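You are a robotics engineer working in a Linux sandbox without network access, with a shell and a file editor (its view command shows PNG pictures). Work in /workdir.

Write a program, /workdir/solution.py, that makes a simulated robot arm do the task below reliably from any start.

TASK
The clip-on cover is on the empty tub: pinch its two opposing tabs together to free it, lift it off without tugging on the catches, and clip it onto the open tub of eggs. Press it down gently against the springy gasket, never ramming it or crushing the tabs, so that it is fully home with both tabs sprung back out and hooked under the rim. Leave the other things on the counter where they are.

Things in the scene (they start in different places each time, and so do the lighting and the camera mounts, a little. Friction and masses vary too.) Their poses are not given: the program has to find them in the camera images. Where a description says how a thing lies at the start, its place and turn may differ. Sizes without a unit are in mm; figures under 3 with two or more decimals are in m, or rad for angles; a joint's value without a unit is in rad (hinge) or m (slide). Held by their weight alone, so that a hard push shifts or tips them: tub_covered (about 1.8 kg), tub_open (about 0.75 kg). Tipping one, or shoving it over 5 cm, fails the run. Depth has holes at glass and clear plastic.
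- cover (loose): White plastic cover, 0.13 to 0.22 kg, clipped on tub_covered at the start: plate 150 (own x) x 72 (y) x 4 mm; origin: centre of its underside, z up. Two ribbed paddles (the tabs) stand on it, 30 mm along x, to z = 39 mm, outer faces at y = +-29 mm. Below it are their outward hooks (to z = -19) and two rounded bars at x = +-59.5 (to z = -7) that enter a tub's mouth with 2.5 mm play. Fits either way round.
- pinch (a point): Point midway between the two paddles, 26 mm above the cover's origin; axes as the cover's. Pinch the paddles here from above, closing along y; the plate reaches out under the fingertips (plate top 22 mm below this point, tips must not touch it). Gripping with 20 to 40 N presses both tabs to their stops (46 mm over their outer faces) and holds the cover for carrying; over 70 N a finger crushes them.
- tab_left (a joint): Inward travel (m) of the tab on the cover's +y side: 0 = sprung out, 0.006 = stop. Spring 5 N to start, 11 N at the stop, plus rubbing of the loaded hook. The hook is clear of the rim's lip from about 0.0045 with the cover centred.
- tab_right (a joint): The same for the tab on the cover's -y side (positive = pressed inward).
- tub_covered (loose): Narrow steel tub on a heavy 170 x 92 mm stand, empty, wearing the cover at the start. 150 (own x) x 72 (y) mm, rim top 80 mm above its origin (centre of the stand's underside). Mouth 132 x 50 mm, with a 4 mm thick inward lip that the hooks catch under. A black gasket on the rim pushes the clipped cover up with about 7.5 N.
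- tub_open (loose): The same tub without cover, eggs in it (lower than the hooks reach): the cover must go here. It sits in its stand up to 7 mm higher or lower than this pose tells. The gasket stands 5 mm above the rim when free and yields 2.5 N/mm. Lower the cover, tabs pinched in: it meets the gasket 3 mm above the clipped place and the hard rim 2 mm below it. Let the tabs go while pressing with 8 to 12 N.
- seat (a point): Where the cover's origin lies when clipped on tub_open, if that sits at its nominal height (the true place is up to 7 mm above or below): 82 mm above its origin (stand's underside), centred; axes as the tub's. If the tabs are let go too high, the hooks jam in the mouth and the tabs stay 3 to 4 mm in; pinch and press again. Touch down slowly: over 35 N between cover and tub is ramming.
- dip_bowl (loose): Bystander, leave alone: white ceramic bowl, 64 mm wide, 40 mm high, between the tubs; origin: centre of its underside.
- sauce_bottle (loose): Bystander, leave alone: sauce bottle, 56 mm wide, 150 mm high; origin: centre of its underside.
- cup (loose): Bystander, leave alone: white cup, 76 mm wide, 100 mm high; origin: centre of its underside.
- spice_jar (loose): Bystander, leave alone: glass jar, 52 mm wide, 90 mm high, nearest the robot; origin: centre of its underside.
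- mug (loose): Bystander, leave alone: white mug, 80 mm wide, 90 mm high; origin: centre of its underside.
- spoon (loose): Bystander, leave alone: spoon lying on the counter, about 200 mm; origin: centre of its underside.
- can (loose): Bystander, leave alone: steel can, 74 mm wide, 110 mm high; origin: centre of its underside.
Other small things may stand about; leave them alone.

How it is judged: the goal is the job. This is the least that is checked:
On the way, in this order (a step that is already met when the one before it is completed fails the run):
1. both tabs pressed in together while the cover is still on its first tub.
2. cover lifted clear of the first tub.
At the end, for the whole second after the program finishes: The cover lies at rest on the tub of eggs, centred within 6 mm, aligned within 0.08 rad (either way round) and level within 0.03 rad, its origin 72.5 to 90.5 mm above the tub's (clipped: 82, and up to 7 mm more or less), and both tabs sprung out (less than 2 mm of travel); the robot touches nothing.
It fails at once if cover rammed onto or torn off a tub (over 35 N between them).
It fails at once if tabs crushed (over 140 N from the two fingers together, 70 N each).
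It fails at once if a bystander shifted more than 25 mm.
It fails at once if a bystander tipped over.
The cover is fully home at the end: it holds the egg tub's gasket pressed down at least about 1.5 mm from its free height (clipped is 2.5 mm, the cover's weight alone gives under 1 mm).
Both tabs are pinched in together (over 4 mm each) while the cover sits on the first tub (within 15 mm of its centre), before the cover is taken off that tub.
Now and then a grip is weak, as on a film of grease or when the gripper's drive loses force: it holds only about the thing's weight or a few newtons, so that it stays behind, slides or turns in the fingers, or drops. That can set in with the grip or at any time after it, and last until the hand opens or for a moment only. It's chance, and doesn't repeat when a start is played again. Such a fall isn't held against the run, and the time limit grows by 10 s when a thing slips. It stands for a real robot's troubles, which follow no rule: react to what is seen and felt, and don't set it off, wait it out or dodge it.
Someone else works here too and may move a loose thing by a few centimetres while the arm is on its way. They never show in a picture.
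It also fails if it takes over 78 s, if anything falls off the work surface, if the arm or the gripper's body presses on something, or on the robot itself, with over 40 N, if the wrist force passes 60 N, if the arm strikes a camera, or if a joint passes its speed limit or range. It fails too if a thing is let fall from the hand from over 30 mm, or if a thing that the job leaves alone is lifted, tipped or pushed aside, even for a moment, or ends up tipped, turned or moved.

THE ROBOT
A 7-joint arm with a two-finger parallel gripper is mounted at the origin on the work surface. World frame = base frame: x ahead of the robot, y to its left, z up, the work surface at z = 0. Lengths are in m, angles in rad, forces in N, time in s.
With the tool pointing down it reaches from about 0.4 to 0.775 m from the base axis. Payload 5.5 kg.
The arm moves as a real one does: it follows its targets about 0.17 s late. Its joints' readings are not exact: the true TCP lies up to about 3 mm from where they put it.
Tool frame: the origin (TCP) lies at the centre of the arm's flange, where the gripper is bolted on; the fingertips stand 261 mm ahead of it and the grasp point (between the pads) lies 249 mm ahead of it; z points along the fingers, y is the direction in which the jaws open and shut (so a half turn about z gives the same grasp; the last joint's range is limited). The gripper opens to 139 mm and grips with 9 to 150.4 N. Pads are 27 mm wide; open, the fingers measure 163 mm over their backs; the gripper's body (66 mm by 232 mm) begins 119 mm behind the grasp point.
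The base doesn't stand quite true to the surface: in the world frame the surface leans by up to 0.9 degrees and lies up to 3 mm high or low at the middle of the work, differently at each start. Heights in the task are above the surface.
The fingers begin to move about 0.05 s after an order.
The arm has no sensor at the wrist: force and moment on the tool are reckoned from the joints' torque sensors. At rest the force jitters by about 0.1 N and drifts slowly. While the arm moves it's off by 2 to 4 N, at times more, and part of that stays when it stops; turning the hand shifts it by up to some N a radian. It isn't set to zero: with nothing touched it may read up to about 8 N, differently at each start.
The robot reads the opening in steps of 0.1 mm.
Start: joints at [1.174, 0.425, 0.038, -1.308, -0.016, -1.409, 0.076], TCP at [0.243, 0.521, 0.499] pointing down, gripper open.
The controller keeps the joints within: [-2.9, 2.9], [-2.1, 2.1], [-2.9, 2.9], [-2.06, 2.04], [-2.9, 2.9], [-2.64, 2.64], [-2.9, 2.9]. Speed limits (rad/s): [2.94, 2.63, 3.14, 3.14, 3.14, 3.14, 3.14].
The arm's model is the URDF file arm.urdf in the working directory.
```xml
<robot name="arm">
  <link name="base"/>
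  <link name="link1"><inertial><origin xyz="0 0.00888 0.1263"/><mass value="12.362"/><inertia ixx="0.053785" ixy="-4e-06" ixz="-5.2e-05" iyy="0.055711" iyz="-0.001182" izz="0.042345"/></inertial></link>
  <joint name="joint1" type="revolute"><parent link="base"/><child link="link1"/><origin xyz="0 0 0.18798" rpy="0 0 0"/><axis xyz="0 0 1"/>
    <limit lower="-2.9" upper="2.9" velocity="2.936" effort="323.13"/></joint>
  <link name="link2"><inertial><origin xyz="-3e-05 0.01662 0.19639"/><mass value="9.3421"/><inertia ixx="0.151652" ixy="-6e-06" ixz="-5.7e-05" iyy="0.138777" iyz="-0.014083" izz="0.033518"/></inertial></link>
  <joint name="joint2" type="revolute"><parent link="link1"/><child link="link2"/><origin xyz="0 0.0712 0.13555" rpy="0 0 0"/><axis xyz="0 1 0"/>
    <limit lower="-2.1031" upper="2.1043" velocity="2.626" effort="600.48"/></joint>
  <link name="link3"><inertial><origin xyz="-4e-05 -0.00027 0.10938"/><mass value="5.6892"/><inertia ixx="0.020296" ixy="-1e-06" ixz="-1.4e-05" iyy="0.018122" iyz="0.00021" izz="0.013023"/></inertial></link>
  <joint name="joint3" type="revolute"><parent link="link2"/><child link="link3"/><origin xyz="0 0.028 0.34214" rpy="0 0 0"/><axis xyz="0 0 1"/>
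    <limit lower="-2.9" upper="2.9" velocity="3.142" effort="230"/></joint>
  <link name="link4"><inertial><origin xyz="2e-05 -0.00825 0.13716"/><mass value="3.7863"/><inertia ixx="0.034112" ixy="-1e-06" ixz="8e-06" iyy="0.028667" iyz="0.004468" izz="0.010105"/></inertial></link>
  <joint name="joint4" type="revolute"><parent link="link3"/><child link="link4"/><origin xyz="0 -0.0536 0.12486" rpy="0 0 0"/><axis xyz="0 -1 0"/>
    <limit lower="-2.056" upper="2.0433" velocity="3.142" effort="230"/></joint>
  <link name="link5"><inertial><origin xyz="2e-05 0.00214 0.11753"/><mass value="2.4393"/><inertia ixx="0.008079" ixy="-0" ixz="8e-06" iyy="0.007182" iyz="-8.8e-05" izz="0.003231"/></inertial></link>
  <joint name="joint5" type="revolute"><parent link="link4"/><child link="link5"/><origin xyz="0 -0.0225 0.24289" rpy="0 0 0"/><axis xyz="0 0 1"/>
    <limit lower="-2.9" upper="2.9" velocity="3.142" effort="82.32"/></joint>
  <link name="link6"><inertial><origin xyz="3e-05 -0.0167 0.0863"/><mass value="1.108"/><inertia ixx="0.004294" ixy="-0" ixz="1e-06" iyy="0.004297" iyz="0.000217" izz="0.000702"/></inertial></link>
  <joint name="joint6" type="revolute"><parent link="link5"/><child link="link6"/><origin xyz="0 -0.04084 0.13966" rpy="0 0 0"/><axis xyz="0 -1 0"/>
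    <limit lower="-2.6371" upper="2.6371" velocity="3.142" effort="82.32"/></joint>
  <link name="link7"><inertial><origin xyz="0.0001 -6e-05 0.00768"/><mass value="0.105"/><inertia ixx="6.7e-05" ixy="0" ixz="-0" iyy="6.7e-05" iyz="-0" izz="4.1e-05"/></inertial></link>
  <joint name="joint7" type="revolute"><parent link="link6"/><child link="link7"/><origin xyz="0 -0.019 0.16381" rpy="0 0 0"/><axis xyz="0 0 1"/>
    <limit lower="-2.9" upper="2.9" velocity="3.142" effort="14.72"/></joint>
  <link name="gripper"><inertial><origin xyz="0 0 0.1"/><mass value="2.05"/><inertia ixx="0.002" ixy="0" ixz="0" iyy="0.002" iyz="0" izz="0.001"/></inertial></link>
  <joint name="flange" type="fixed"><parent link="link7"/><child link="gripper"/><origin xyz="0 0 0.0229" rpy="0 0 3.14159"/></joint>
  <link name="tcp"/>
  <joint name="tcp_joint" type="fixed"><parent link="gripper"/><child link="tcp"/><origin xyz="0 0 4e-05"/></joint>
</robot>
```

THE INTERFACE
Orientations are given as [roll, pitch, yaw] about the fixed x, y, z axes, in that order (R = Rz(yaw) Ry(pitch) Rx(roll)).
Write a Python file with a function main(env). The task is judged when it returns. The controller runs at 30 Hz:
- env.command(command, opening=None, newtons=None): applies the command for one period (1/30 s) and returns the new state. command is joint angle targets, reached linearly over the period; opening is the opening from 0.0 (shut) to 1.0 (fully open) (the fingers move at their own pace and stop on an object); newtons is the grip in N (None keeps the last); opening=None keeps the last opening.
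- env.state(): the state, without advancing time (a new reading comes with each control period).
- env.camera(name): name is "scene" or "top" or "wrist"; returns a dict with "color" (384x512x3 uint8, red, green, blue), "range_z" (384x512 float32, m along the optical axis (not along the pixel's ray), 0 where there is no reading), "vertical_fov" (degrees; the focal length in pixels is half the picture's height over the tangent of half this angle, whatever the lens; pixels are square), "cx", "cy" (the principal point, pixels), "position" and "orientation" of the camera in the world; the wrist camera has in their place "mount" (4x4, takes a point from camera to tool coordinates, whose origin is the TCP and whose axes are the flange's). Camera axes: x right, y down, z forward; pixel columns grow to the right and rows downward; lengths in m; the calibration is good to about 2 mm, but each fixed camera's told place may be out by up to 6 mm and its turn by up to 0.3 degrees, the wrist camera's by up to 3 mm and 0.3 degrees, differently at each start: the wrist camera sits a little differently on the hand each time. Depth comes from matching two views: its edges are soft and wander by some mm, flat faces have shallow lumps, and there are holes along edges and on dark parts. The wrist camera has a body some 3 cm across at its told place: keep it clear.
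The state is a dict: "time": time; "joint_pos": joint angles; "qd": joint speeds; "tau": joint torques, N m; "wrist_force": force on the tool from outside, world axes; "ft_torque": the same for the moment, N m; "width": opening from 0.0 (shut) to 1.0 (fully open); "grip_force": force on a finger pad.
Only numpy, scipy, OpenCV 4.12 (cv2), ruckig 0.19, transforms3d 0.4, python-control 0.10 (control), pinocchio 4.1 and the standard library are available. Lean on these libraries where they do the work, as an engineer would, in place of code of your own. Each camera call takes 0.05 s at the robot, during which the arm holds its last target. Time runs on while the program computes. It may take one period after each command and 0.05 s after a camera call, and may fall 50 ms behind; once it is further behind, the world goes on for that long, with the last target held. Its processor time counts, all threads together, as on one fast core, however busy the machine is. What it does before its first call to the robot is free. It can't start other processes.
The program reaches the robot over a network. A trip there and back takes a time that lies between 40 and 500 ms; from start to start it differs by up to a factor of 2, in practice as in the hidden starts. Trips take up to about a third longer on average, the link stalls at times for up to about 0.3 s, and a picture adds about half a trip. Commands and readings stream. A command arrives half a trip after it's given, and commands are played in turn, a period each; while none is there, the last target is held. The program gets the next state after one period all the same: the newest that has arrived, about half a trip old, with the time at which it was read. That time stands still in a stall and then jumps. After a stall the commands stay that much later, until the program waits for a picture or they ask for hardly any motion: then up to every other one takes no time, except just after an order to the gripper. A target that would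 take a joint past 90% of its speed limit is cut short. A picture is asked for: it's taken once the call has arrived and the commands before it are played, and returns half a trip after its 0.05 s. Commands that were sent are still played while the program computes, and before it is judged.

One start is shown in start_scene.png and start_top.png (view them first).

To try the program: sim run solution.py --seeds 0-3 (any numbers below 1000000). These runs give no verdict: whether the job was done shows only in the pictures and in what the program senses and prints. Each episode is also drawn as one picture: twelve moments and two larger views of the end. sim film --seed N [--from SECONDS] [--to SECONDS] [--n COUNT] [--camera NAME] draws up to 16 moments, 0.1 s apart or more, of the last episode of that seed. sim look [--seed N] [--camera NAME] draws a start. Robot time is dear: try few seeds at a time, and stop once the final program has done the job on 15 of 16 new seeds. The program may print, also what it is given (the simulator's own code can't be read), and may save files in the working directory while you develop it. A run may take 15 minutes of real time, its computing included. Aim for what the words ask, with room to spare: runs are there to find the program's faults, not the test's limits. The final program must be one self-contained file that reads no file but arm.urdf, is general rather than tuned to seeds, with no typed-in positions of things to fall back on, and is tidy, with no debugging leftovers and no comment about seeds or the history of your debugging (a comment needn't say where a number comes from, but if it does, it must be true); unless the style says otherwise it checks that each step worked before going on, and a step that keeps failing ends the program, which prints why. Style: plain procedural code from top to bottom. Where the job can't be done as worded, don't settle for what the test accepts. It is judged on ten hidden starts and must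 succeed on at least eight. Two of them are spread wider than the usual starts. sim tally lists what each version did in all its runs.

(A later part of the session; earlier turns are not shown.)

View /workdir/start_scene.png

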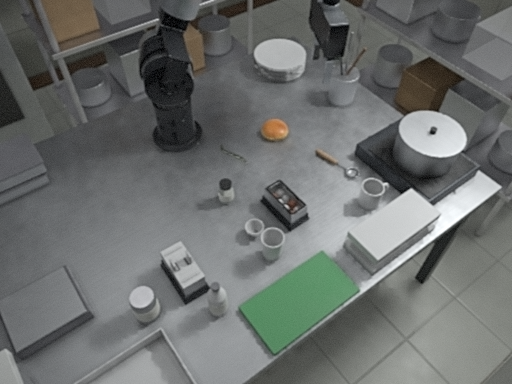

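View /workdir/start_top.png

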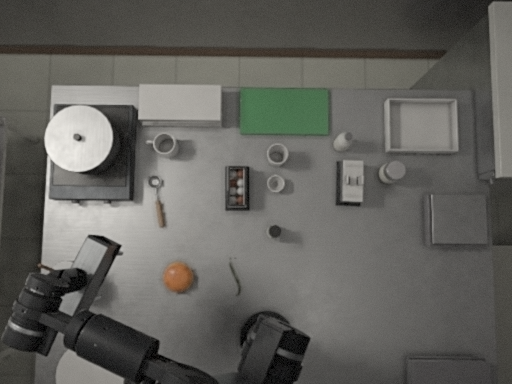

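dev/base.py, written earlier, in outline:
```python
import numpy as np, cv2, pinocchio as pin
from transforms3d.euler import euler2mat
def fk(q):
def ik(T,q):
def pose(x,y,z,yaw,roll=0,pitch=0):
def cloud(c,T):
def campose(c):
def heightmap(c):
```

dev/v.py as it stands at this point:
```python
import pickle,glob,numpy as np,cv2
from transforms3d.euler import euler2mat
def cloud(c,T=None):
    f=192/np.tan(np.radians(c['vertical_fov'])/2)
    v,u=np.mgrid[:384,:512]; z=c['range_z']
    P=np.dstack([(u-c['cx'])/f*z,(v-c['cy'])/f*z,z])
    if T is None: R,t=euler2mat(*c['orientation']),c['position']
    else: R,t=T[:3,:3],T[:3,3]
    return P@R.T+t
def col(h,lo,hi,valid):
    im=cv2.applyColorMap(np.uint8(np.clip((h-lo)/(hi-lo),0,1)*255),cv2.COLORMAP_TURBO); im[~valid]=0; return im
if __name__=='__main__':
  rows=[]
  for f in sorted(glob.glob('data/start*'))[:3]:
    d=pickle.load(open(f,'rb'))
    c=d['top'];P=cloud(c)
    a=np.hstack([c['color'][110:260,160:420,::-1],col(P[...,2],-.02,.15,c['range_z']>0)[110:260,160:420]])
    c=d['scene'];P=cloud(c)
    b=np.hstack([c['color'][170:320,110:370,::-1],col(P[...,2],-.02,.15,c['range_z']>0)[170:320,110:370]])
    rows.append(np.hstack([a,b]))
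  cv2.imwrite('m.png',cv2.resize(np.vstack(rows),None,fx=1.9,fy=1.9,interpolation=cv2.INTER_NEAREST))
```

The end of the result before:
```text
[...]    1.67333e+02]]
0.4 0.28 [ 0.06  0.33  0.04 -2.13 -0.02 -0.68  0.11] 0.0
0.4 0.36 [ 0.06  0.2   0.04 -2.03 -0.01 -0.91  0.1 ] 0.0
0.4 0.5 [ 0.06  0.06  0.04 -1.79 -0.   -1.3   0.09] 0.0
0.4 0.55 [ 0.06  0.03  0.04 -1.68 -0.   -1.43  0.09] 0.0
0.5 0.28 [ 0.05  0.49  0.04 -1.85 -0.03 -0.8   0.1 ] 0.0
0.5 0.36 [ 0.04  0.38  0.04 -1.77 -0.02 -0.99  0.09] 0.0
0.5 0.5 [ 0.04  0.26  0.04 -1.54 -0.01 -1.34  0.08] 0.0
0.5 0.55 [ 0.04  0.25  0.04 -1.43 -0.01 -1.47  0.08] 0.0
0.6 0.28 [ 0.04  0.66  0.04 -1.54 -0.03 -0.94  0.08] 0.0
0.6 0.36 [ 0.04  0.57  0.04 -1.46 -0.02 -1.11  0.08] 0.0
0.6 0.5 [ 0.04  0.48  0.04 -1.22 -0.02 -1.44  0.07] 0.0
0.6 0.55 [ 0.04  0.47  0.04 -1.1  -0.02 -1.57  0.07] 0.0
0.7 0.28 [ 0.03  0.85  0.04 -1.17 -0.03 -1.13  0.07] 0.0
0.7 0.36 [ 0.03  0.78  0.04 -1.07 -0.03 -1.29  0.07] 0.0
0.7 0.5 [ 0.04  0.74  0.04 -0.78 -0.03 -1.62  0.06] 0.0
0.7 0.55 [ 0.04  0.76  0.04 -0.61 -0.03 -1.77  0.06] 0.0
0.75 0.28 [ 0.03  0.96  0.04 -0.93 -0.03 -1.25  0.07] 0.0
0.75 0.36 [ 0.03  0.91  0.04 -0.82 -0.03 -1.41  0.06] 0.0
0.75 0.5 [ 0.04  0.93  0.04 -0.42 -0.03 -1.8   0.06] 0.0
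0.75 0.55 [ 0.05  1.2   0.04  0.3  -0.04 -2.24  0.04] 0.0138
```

```bash
cd /workdir; cat dev/base.py > dev/ex1.py; cat >> dev/ex1.py <<'E'
import pickle
def main(env):
    q=env.state()['joint_pos'].copy(); c=env.camera('top'); tag=int(abs(c['position'][0])*1e6)%100000
    H,G,pl=heightmap(c); r=sorted(find_tubs(H,G)[:2],key=lambda t:-t[4]); print(np.round(r,3))
    shots=[];log=[]
    def go(T,dur,op=None):
        nonlocal q
        A=fk(q); w=pin.log3(T[:3,:3]@A[:3,:3].T); n=int(dur*30)
        for k in range(1,n+1):
            s=k/n; s=s**3*(10-15*s+6*s*s); B=np.eye(4);B[:3,:3]=pin.exp3(w*s)@A[:3,:3];B[:3,3]=A[:3,3]+s*(T[:3,3]-A[:3,3])
            q=ik(B,q); log.append((q,env.command(q,op)))
        for k in range(14): log.append((q,env.command(q,op)))
    def shot(name):
        c=env.camera('wrist'); s=env.command(q); shots.append((name,c,s,q))
    for t,nm in ((r[1],'open'),(r[0],'cov')):
        B=pose(t[0],t[1],pl@[t[0],t[1],1],t[2])
        for dx,dy,z,d in ((-.03,0,.49,2.5),(-.03,0,.44,.8),(0,0,.40,.8))+(((0,.09,.46,1),(-.10,0,.46,1)) if nm=='open' else ()):
            go(B@pose(dx,dy,z,0,np.pi),d,.56); shot(nm)
    pickle.dump(dict(shots=shots,log=log,r=r,pl=pl),open(f'/workdir/data/ex1_{tag}.pkl','wb'))
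E
sim run dev/ex1.py --seeds 1-3; cat > dev/v2.py <<'E'
from base import *
from v import col
import pickle,sys
d=pickle.load(open(sys.argv[1],'rb'));rows=[]
for nm,c,s,q in d['shots']:
    P=cloud(c,fk(s['joint_pos'])@c['mount']);rows.append(np.vstack([c['color'][:270,:,::-1],col(P[...,2],-.01,.13,c['range_z']>0)[:270]]))
while len(rows)%4: rows.append(rows[0]*0)
cv2.imwrite('/workdir/m.png',np.vstack([np.hstack(rows[i:i+4]) for i in range(0,len(rows),4)]))
E
cd dev; python3 v2.py ../data/ex1_71599.pkl
```

View /workdir/m.png

```text
seed 1: ran (20.32 s, 0.42 s of it while the program computed)
  peaks (forces smoothed over 0.04 s; joint_speed as a share of its limit): {'wrist_N': 1.62, 'joint_speed': 0.29}
  printed:
    [[ 5.98000e-01 -1.90000e-01  4.36000e-01  8.77000e-01  8.50000e-02
       1.24167e+02]
     [ 6.02000e-01  1.70000e-01 -8.70000e-02  8.60000e-01  5.20000e-02
       9.96670e+01]]
seed 2: ran (19.76 s, 0.4 s of it while the program computed)
  peaks (forces smoothed over 0.04 s; joint_speed as a share of its limit): {'wrist_N': 1.6, 'joint_speed': 0.56}; upsets: ['tub_open was moved 19 mm at 4.9 s']
  printed:
    [[ 4.78000e-01  1.82000e-01 -3.49000e-01  8.77000e-01  8.80000e-02
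       1.28333e+02]
     [ 4.58000e-01 -2.82000e-01 -4.36000e-01  8.54000e-01  5.30000e-02
       8.90000e+01]]
seed 3: ran (18.79 s, 0.38 s of it while the program computed)
  peaks (forces smoothed over 0.04 s; joint_speed as a share of its limit): {'wrist_N': 1.56, 'joint_speed': 0.36}; upsets: ['tub_open was moved 25 mm at 2.3 s']
  printed:
    [[ 5.82000e-01 -3.02000e-01  8.70000e-02  8.40000e-01  9.00000e-02
       1.32333e+02]
     [ 4.62000e-01  1.54000e-01 -3.49000e-01  8.60000e-01  5.50000e-02
       9.10000e+01]]
seed 1 drawn, picture: /workdir/pics/film_9_1.png
seed 2 drawn, picture: /workdir/pics/film_9_2.png
seed 3 drawn, picture: /workdir/pics/film_9_3.png
3 run
```

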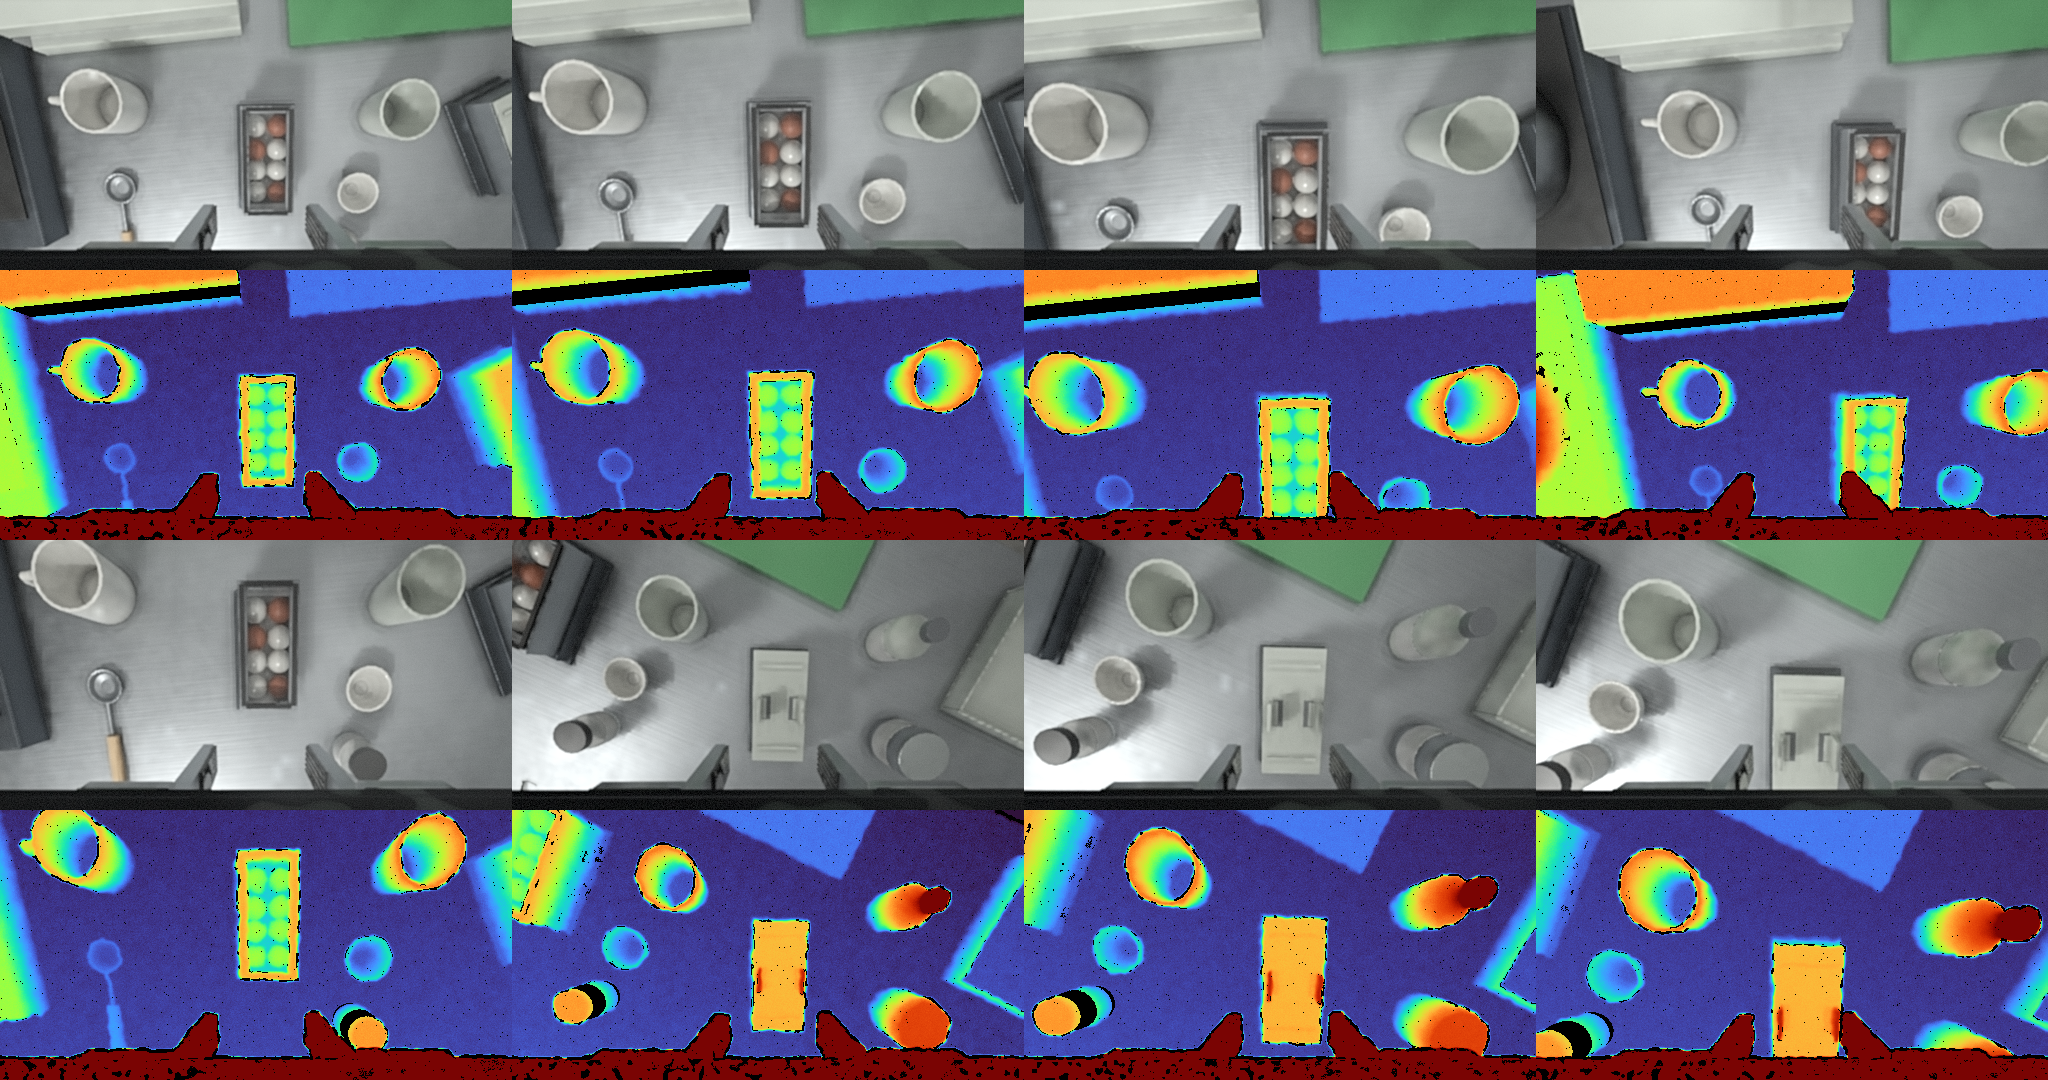

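```bash
cd /workdir/dev; cat > v3.py <<'E'
from base import *
import pickle,glob
rows=[]
for f in sorted(glob.glob('../data/ex1*')):
    d=pickle.load(open(f,'rb'))
    rows.append(np.hstack([cv2.resize(d['shots'][i][1]['color'][90:260,195:345,::-1],None,fx=3.3,fy=3.3,interpolation=cv2.INTER_CUBIC) for i in (1,2,6,7)]))
cv2.imwrite('../m.png',np.vstack(rows))
d=pickle.load(open(f,'rb'))
for q,s in d['log'][::8]: print(round(s['time'],2),(1000*(fk(s['joint_pos'])-fk(q))[:3,3]).round(2),s['wrist_force'].round(2),s['ft_torque'].round(2),round(s['width']*139,1))
E
python3 v3.py
```

View /workdir/m.png

```text
0.73 [-0.01  0.01  0.  ] [-0.49 -2.79 -0.53] [-0.11  0.04 -0.12] 139.0
1.03 [-4.71  4.99  0.15] [-0.51 -2.78 -0.52] [-0.1   0.03 -0.12] 139.0
1.26 [-26.43  27.97   0.81] [-0.59 -2.27 -0.35] [-0.06  0.06 -0.13] 86.7
1.57 [-59.14  62.68   1.22] [-0.21 -0.07 -0.54] [ 0.03  0.08 -0.07] 77.8
1.81 [-92.74  98.39   3.13] [-3.4  -0.08 -1.4 ] [-0.05  0.24  0.1 ] 77.8
2.1 [-106.33  113.05    4.16] [-2.   -0.96 -1.91] [-0.08  0.24 -0.03] 77.8
2.34 [-111.14  118.2     4.79] [-1.67 -0.34 -1.29] [-0.04  0.17 -0.01] 77.8
2.59 [-96.82 101.79   5.12] [-3.26 -0.57 -1.85] [-0.07  0.24 -0.03] 77.8
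2.89 [-57.76  60.16   3.35] [-5.3  -1.99 -0.34] [-0.11  0.13 -0.19] 77.8
3.17 [-23.1   22.84   1.6 ] [-3.83 -2.19 -1.14] [-0.12  0.14 -0.22] 77.8
3.42 [-4.56  4.52  0.09] [-5.4  -0.32 -0.29] [-0.05  0.12 -0.17] 77.8
3.69 [-0.64  0.84  0.35] [-3.83  0.11 -2.01] [ 0.05  0.25 -0.1 ] 77.8
4.44 [-1.000e-02  0.000e+00  1.051e+01] [-4.68  1.   -2.5 ] [ 0.1   0.31 -0.06] 77.8
4.71 [ 0.05 -0.   38.65] [-4.57  0.79 -1.89] [ 0.1   0.33 -0.07] 77.8
4.97 [6.000e-02 3.000e-02 3.199e+01] [-3.9  -2.87  0.44] [-0.08  0.1  -0.34] 77.8
5.24 [-0.01 -0.01  5.93] [-4.16  0.12  0.26] [-0.05  0.01 -0.12] 77.8
6.01 [-0.13  0.01  0.22] [-5.2  -1.5   1.84] [-0.11 -0.02 -0.28] 77.8
6.28 [-10.35   0.9   13.87] [-5.29 -1.51  1.97] [-0.11 -0.01 -0.28] 77.8
6.53 [-25.18   2.14  33.58] [-4.81 -1.54  1.76] [-0.09  0.09 -0.25] 77.8
6.82 [-12.62   1.06  16.3 ] [-3.86 -0.18 -0.23] [-0.02  0.07 -0.13] 77.8
7.02 [-2.66  0.    1.91] [-2.09 -2.27  0.04] [-0.1  -0.06 -0.25] 77.8
7.86 [-0.21 -1.67 -0.84] [-5.19 -3.18  0.15] [-0.09  0.12 -0.4 ] 77.8
8.13 [ -2.53 -28.4  -18.72] [-5.24 -3.08  0.26] [-0.1   0.12 -0.41] 77.8
8.41 [ -4.92 -64.3  -42.09] [-4.93 -2.75 -1.53] [-0.09  0.2  -0.33] 77.8
8.68 [ -3.98 -51.31 -33.65] [-4.88 -4.28 -1.24] [-0.11  0.2  -0.46] 77.8
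8.94 [ -0.98 -12.45  -9.12] [-4.59 -2.01 -1.77] [ 0.09  0.29 -0.36] 77.8
9.2 [-0.16 -0.46 -1.06] [-3.61 -3.64 -0.16] [-0.08  0.12 -0.42] 77.8
10.05 [13.1   9.85 -0.02] [-4.69 -2.92 -0.57] [-0.06  0.18 -0.38] 77.8
10.27 [60.35 45.48 -0.19] [-3.52 -2.91  0.47] [-0.04  0.04 -0.39] 77.8
10.54 [83.53 63.9  -3.38] [-3.    0.32 -2.32] [ 0.14  0.14 -0.15] 77.8
10.85 [35.38 27.29  0.59] [-3.36 -0.32 -0.49] [-0.03  0.18 -0.08] 77.8
11.1 [4.58 4.05 2.4 ] [-4.65 -1.2  -1.75] [-0.05  0.39 -0.12] 77.8
11.86 [ 0.02  0.59 -0.42] [-3.28 -3.52 -1.02] [-0.07  0.16 -0.38] 77.8
12.13 [-2.16 12.1  -0.96] [-3.17 -3.75 -1.15] [-0.07  0.17 -0.38] 77.8
12.38 [-7.86 43.82 -3.45] [-4.65 -2.56 -0.81] [-0.01  0.18 -0.38] 77.8
12.6 [-15.48  87.25  -6.71] [-5.37  0.74  0.67] [ 0.05  0.09 -0.15] 77.8
12.93 [-19.57 112.07  -8.37] [-3.88 -0.17 -0.87] [ 0.08  0.2  -0.17] 77.8
13.2 [-21.91 121.68  -8.58] [-5.53 -0.22  0.39] [ 0.01  0.13 -0.14] 77.8
13.45 [-21.1  116.46  -7.48] [-3.23 -0.19  1.31] [-0.03 -0.03 -0.02] 77.8
13.72 [-15.63  85.26  -5.38] [-3.83 -0.44 -2.49] [-0.06  0.3   0.  ] 77.8
14.0 [-9.02 46.32 -3.29] [-1.95 -2.95 -0.55] [-0.19  0.07 -0.13] 77.8
14.26 [-3.93 17.5  -0.65] [-2.45 -1.81 -0.05] [-0.1   0.07 -0.06] 77.8
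14.53 [-0.61  2.02 -0.23] [-3.32 -1.4  -1.81] [-0.1   0.22 -0.04] 77.8
15.3 [-0.    0.04  0.82] [-3.2  -1.12 -1.38] [-0.06  0.18 -0.06] 77.8
15.53 [-0.    0.   21.12] [-2.98 -1.23 -1.33] [-0.05  0.18 -0.06] 77.8
15.84 [ 1.0e-01 -4.0e-02  4.3e+01] [-3.88 -2.09 -0.45] [-0.07  0.2  -0.12] 77.8
16.1 [ 2.000e-02 -0.000e+00  2.196e+01] [-2.7  -4.26  1.46] [-0.09 -0.06 -0.31] 77.8
16.37 [-0.01 -0.01  1.92] [-2.93 -3.12 -0.19] [-0.08  0.03 -0.22] 77.8
17.13 [-1.75 -0.83  2.59] [-3.64 -2.85  0.96] [-0.06  0.02 -0.19] 77.8
17.41 [-15.66  -7.35  23.12] [-3.91 -2.81  1.01] [-0.06  0.03 -0.19] 77.8
17.61 [-23.84 -11.73  34.8 ] [-3.94 -2.67  1.49] [-0.1   0.08 -0.15] 77.8
17.93 [-8.56 -3.95 11.46] [-3.11 -2.49  0.4 ] [-0.06  0.02 -0.17] 77.8
18.19 [-0.67 -0.11  0.21] [-2.32 -3.98  0.78] [-0.08 -0.07 -0.31] 77.8
```

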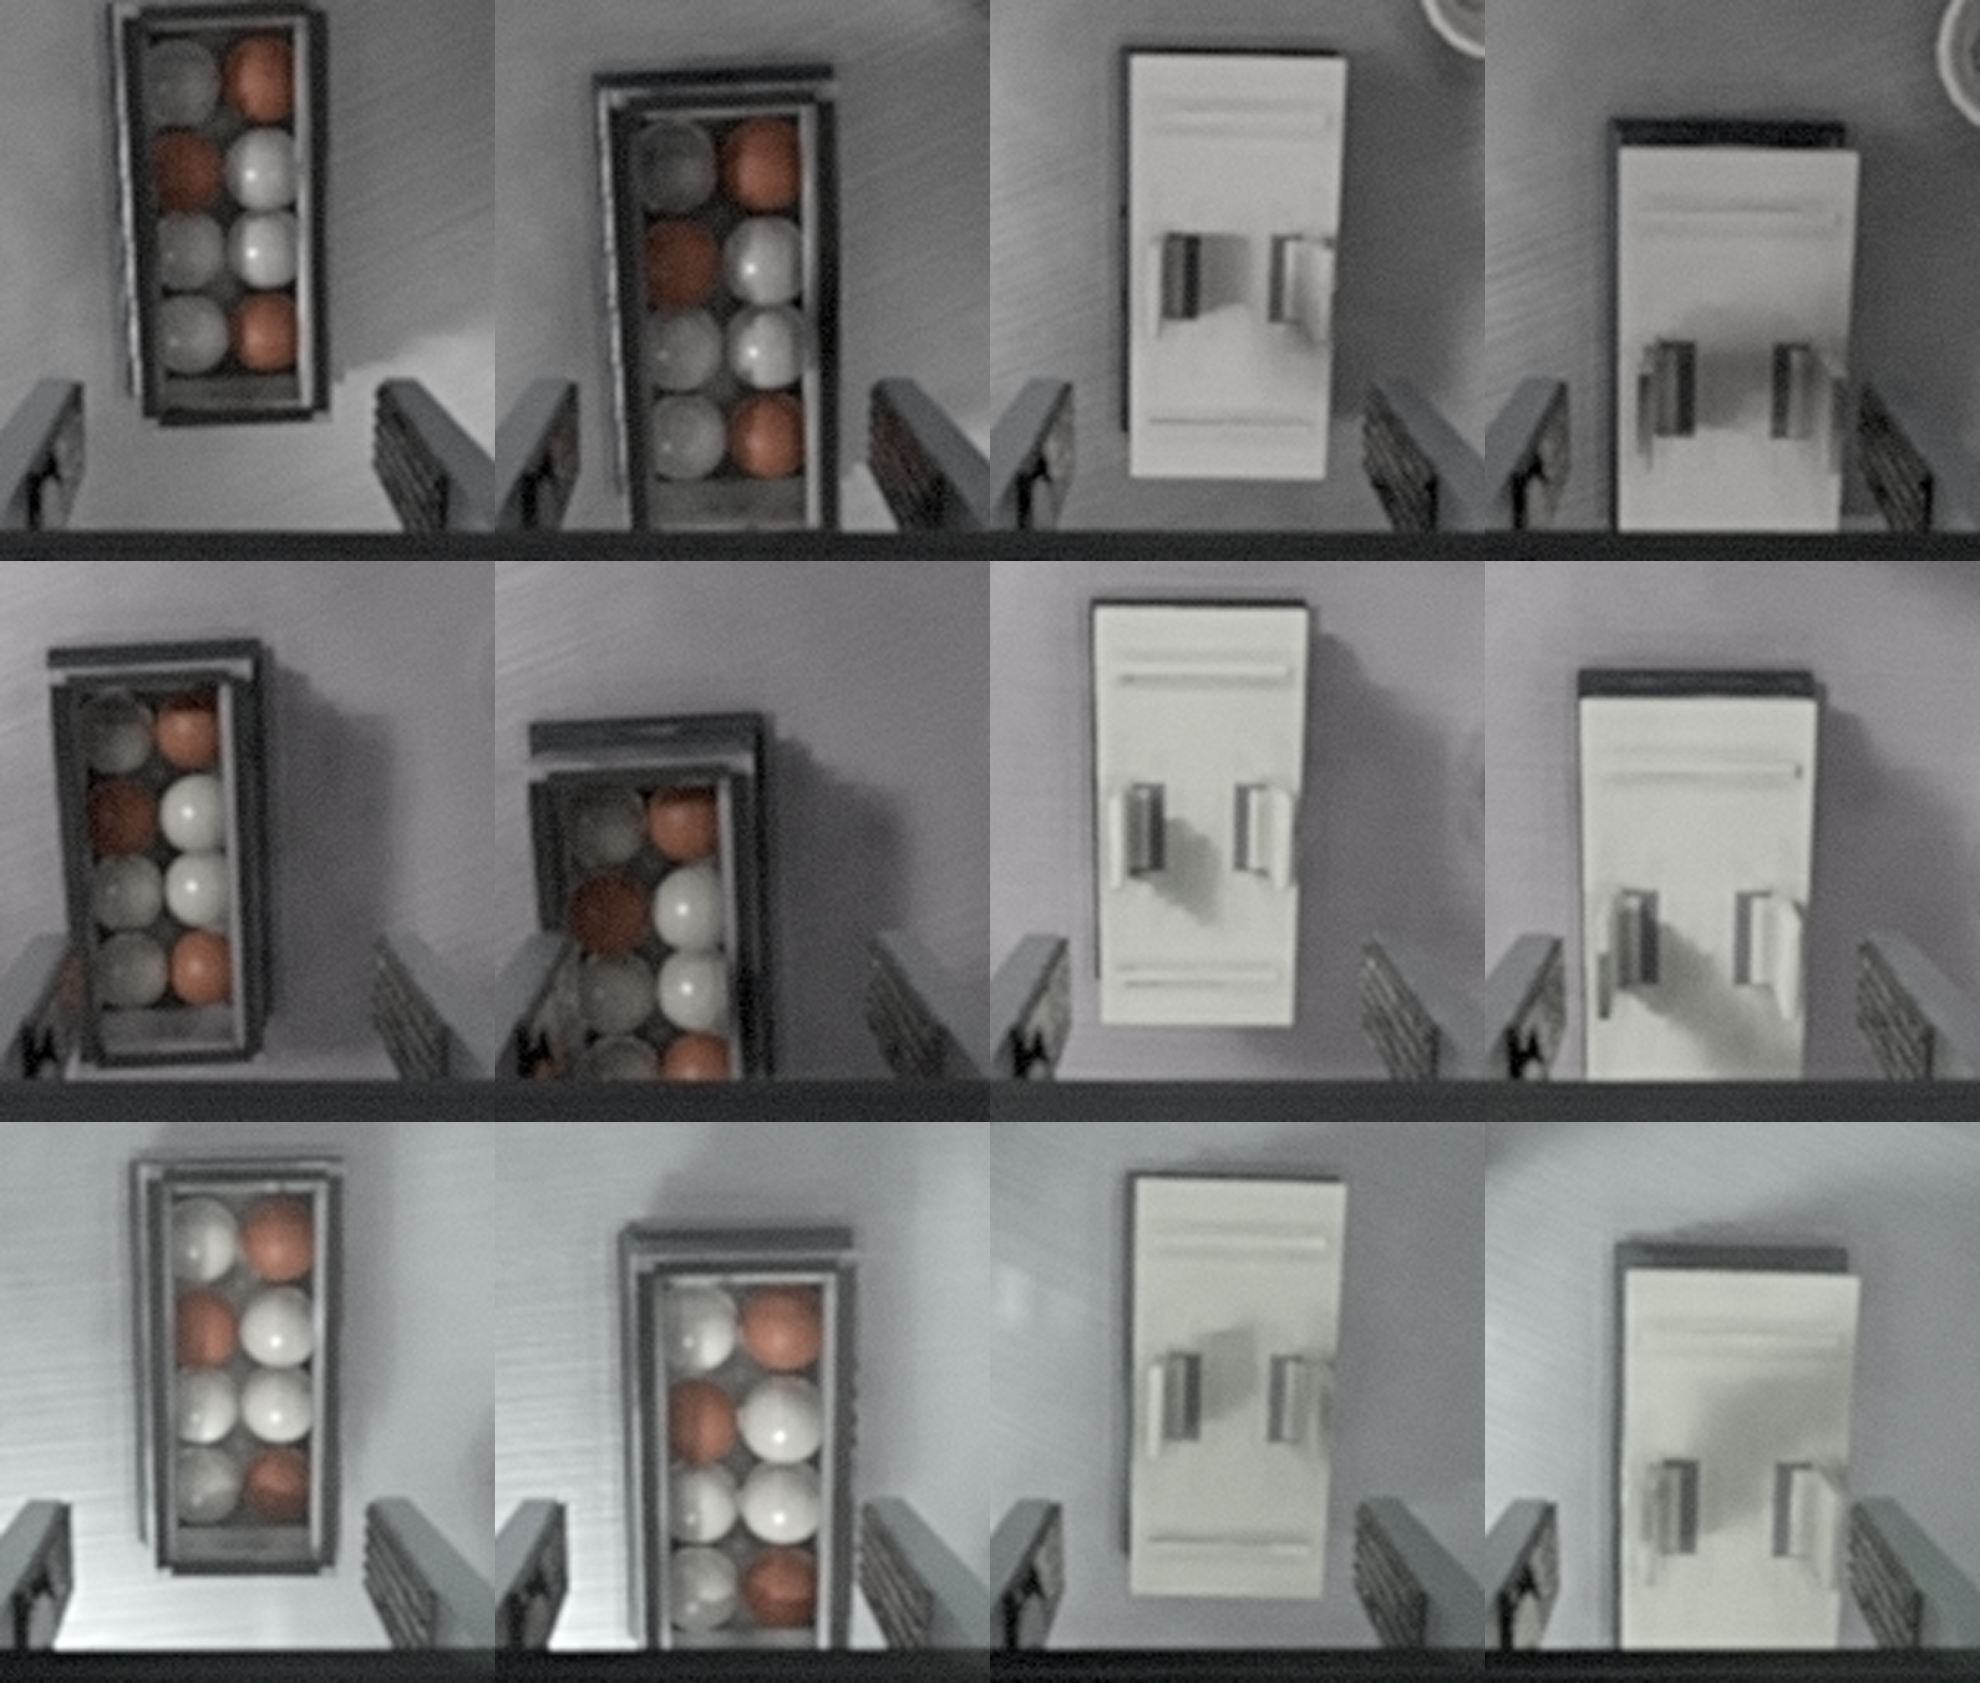

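```bash
cd /workdir/dev; cat > t2.py <<'E'
from base import *
from v import col
import pickle,glob
from scipy.optimize import least_squares
from scipy.special import expit
np.set_printoptions(suppress=True,linewidth=200)
def rect(c,Tc,B,res=.0004):
    f=192/np.tan(np.radians(c['vertical_fov'])/2)
    x,y=np.meshgrid(np.arange(.095,-.095,-res),np.arange(.055,-.055,-res),indexing='ij')
    M=np.linalg.inv(Tc)@B; P=np.dstack([x,y,0*x])@M[:3,:3].T+M[:3,3]
    return np.float32(P[...,0]/P[...,2]*f+c['cx']),np.float32(P[...,1]/P[...,2]*f+c['cy'])
rows=[]
for f in sorted(glob.glob('../data/ex1*')):
    d=pickle.load(open(f,'rb')); row=[]
    for i,(nm,c,s,q) in enumerate(d['shots']):
        T=fk(s['joint_pos']);Tc=T@c['mount'];P=cloud(c,Tc);ok=(c['range_z']>0)&(P[...,2]<.14)
        t=d['r'][nm=='open']; pl=d['pl']
        A=np.dstack([P[...,:2],np.ones((384,512))]);h=P[...,2]-A@pl
        for tol in(.012,.005,.003):
            k=ok&(abs(h)<tol);pl=np.linalg.lstsq(A[k],P[k][:,2],rcond=None)[0];h=P[...,2]-A@pl
        sd=h[k].std()
        near=ok&(np.hypot(P[...,0]-t[0],P[...,1]-t[1])<.11)&(h>.072)&(h<.1)
        n,lab,st,_=cv2.connectedComponentsWithStats(cv2.dilate(np.uint8(near),np.ones((3,3))));near&=lab==1+st[1:,4].argmax()
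        (x,y),(w,l),a=cv2.minAreaRect(np.float32(P[near][:,:2]));a=np.radians(a+(90 if w<l else 0));a=(a+np.pi/2)%np.pi-np.pi/2
        z=np.percentile(h[near],70)
        print(f[-9:],nm,np.round([x*1e3,y*1e3,a,max(w,l)*1e3,min(w,l)*1e3,z*1e3],3),(pl*1e3).round(1),round(sd*1e3,2),round(pl@[x,y,1]*1e3,1))
        if i in(0,1,6):
            u,v=rect(c,Tc,pose(x,y,z+pl@[x,y,1],a))
            row+=[cv2.remap(c['color'][...,::-1],u,v,cv2.INTER_CUBIC),cv2.remap(col(h,.06,.1,ok),u,v,cv2.INTER_NEAREST)]
    rows.append(np.hstack(row))
cv2.imwrite('../m.png',np.vstack(rows))
E
python3 t2.py
```

View /workdir/m.png

```text
43386.pkl open [ 451.978 -282.333   -0.385  152.742   73.237   86.147] [ 1.4  8.3 -5. ] 0.95 -6.8
43386.pkl open [ 468.424 -291.023   -0.395  153.651   74.135   86.552] [ 1.8  7.9 -4.8] 0.88 -6.3
43386.pkl open [ 473.095 -292.567   -0.404  143.547   74.239   86.65 ] [ 1.9  7.7 -4.6] 0.83 -6.0
43386.pkl open [ 470.091 -292.482   -0.419  149.907   79.335   86.032] [ 2.4  7.9 -4.6] 0.91 -5.8
43386.pkl open [ 470.554 -291.905   -0.404  154.497   74.087   86.493] [ 2.   8.2 -5. ] 0.9 -6.5
43386.pkl cov [469.509 176.246  -0.351 153.561  75.108  87.198] [ 1.7  8.3 -4. ] 0.95 -1.7
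43386.pkl cov [468.548 175.844  -0.362 156.571  74.373  87.166] [ 1.9  8.3 -3.8] 0.89 -1.4
43386.pkl cov [485.212 170.408  -0.369 121.422  75.758  87.197] [ 2.2  8.3 -3.6] 0.85 -1.1
50671.pkl open [450.586 182.136  -0.311 152.043  73.295  84.688] [14.2  7.  -9. ] 0.95 -1.3
50671.pkl open [450.283 181.406  -0.292 153.741  71.923  84.938] [14.4  7.1 -9. ] 0.89 -1.2
50671.pkl open [471.48  175.242  -0.291 109.761  72.978  85.231] [14.7  7.  -9. ] 0.84 -0.8
50671.pkl open [461.092 177.755  -0.334 133.171  75.946  84.944] [14.7  7.  -9. ] 0.92 -0.9
50671.pkl open [451.414 181.622  -0.296 152.964  73.422  85.08 ] [14.3  7.2 -9.3] 0.91 -1.5
50671.pkl cov [ 578.719 -298.654    0.081  153.482   73.637   86.733] [17.2  5.  -9.7] 1.32 -1.2
50671.pkl cov [ 578.825 -298.069    0.076  154.728   74.834   86.743] [16.4  5.1 -9. ] 1.16 -1.0
50671.pkl cov [ 593.544 -297.578    0.085  123.433   74.233   86.745] [16.7  4.5 -9.2] 1.19 -0.7
71599.pkl open [600.807 160.654  -0.072 152.814  73.883  88.008] [-13.4   0.1   5.3] 0.98 -2.8
71599.pkl open [601.159 160.622  -0.084 155.152  74.53   88.198] [-13.1   0.1   5.5] 0.92 -2.4
71599.pkl open [611.271 159.041  -0.081 132.809  76.531  88.418] [-13.3   0.    6. ] 0.88 -2.2
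71599.pkl open [607.041 162.222  -0.085 143.504  83.017  87.854] [-13.    0.2   5.6] 0.95 -2.3
71599.pkl open [603.432 160.697  -0.079 154.798  74.705  88.282] [-13.5   0.4   5.3] 0.93 -2.8
71599.pkl cov [ 595.845 -200.366    0.406  154.022   75.426   87.244] [-14.   -0.6   5.9] 0.99 -2.3
71599.pkl cov [ 596.531 -200.736    0.412  154.175   75.101   87.31 ] [-13.9  -0.5   6.2] 0.92 -2.0
71599.pkl cov [ 610.458 -195.557    0.409  122.818   75.534   87.272] [-13.8  -0.7   6.4] 0.87 -1.9
```

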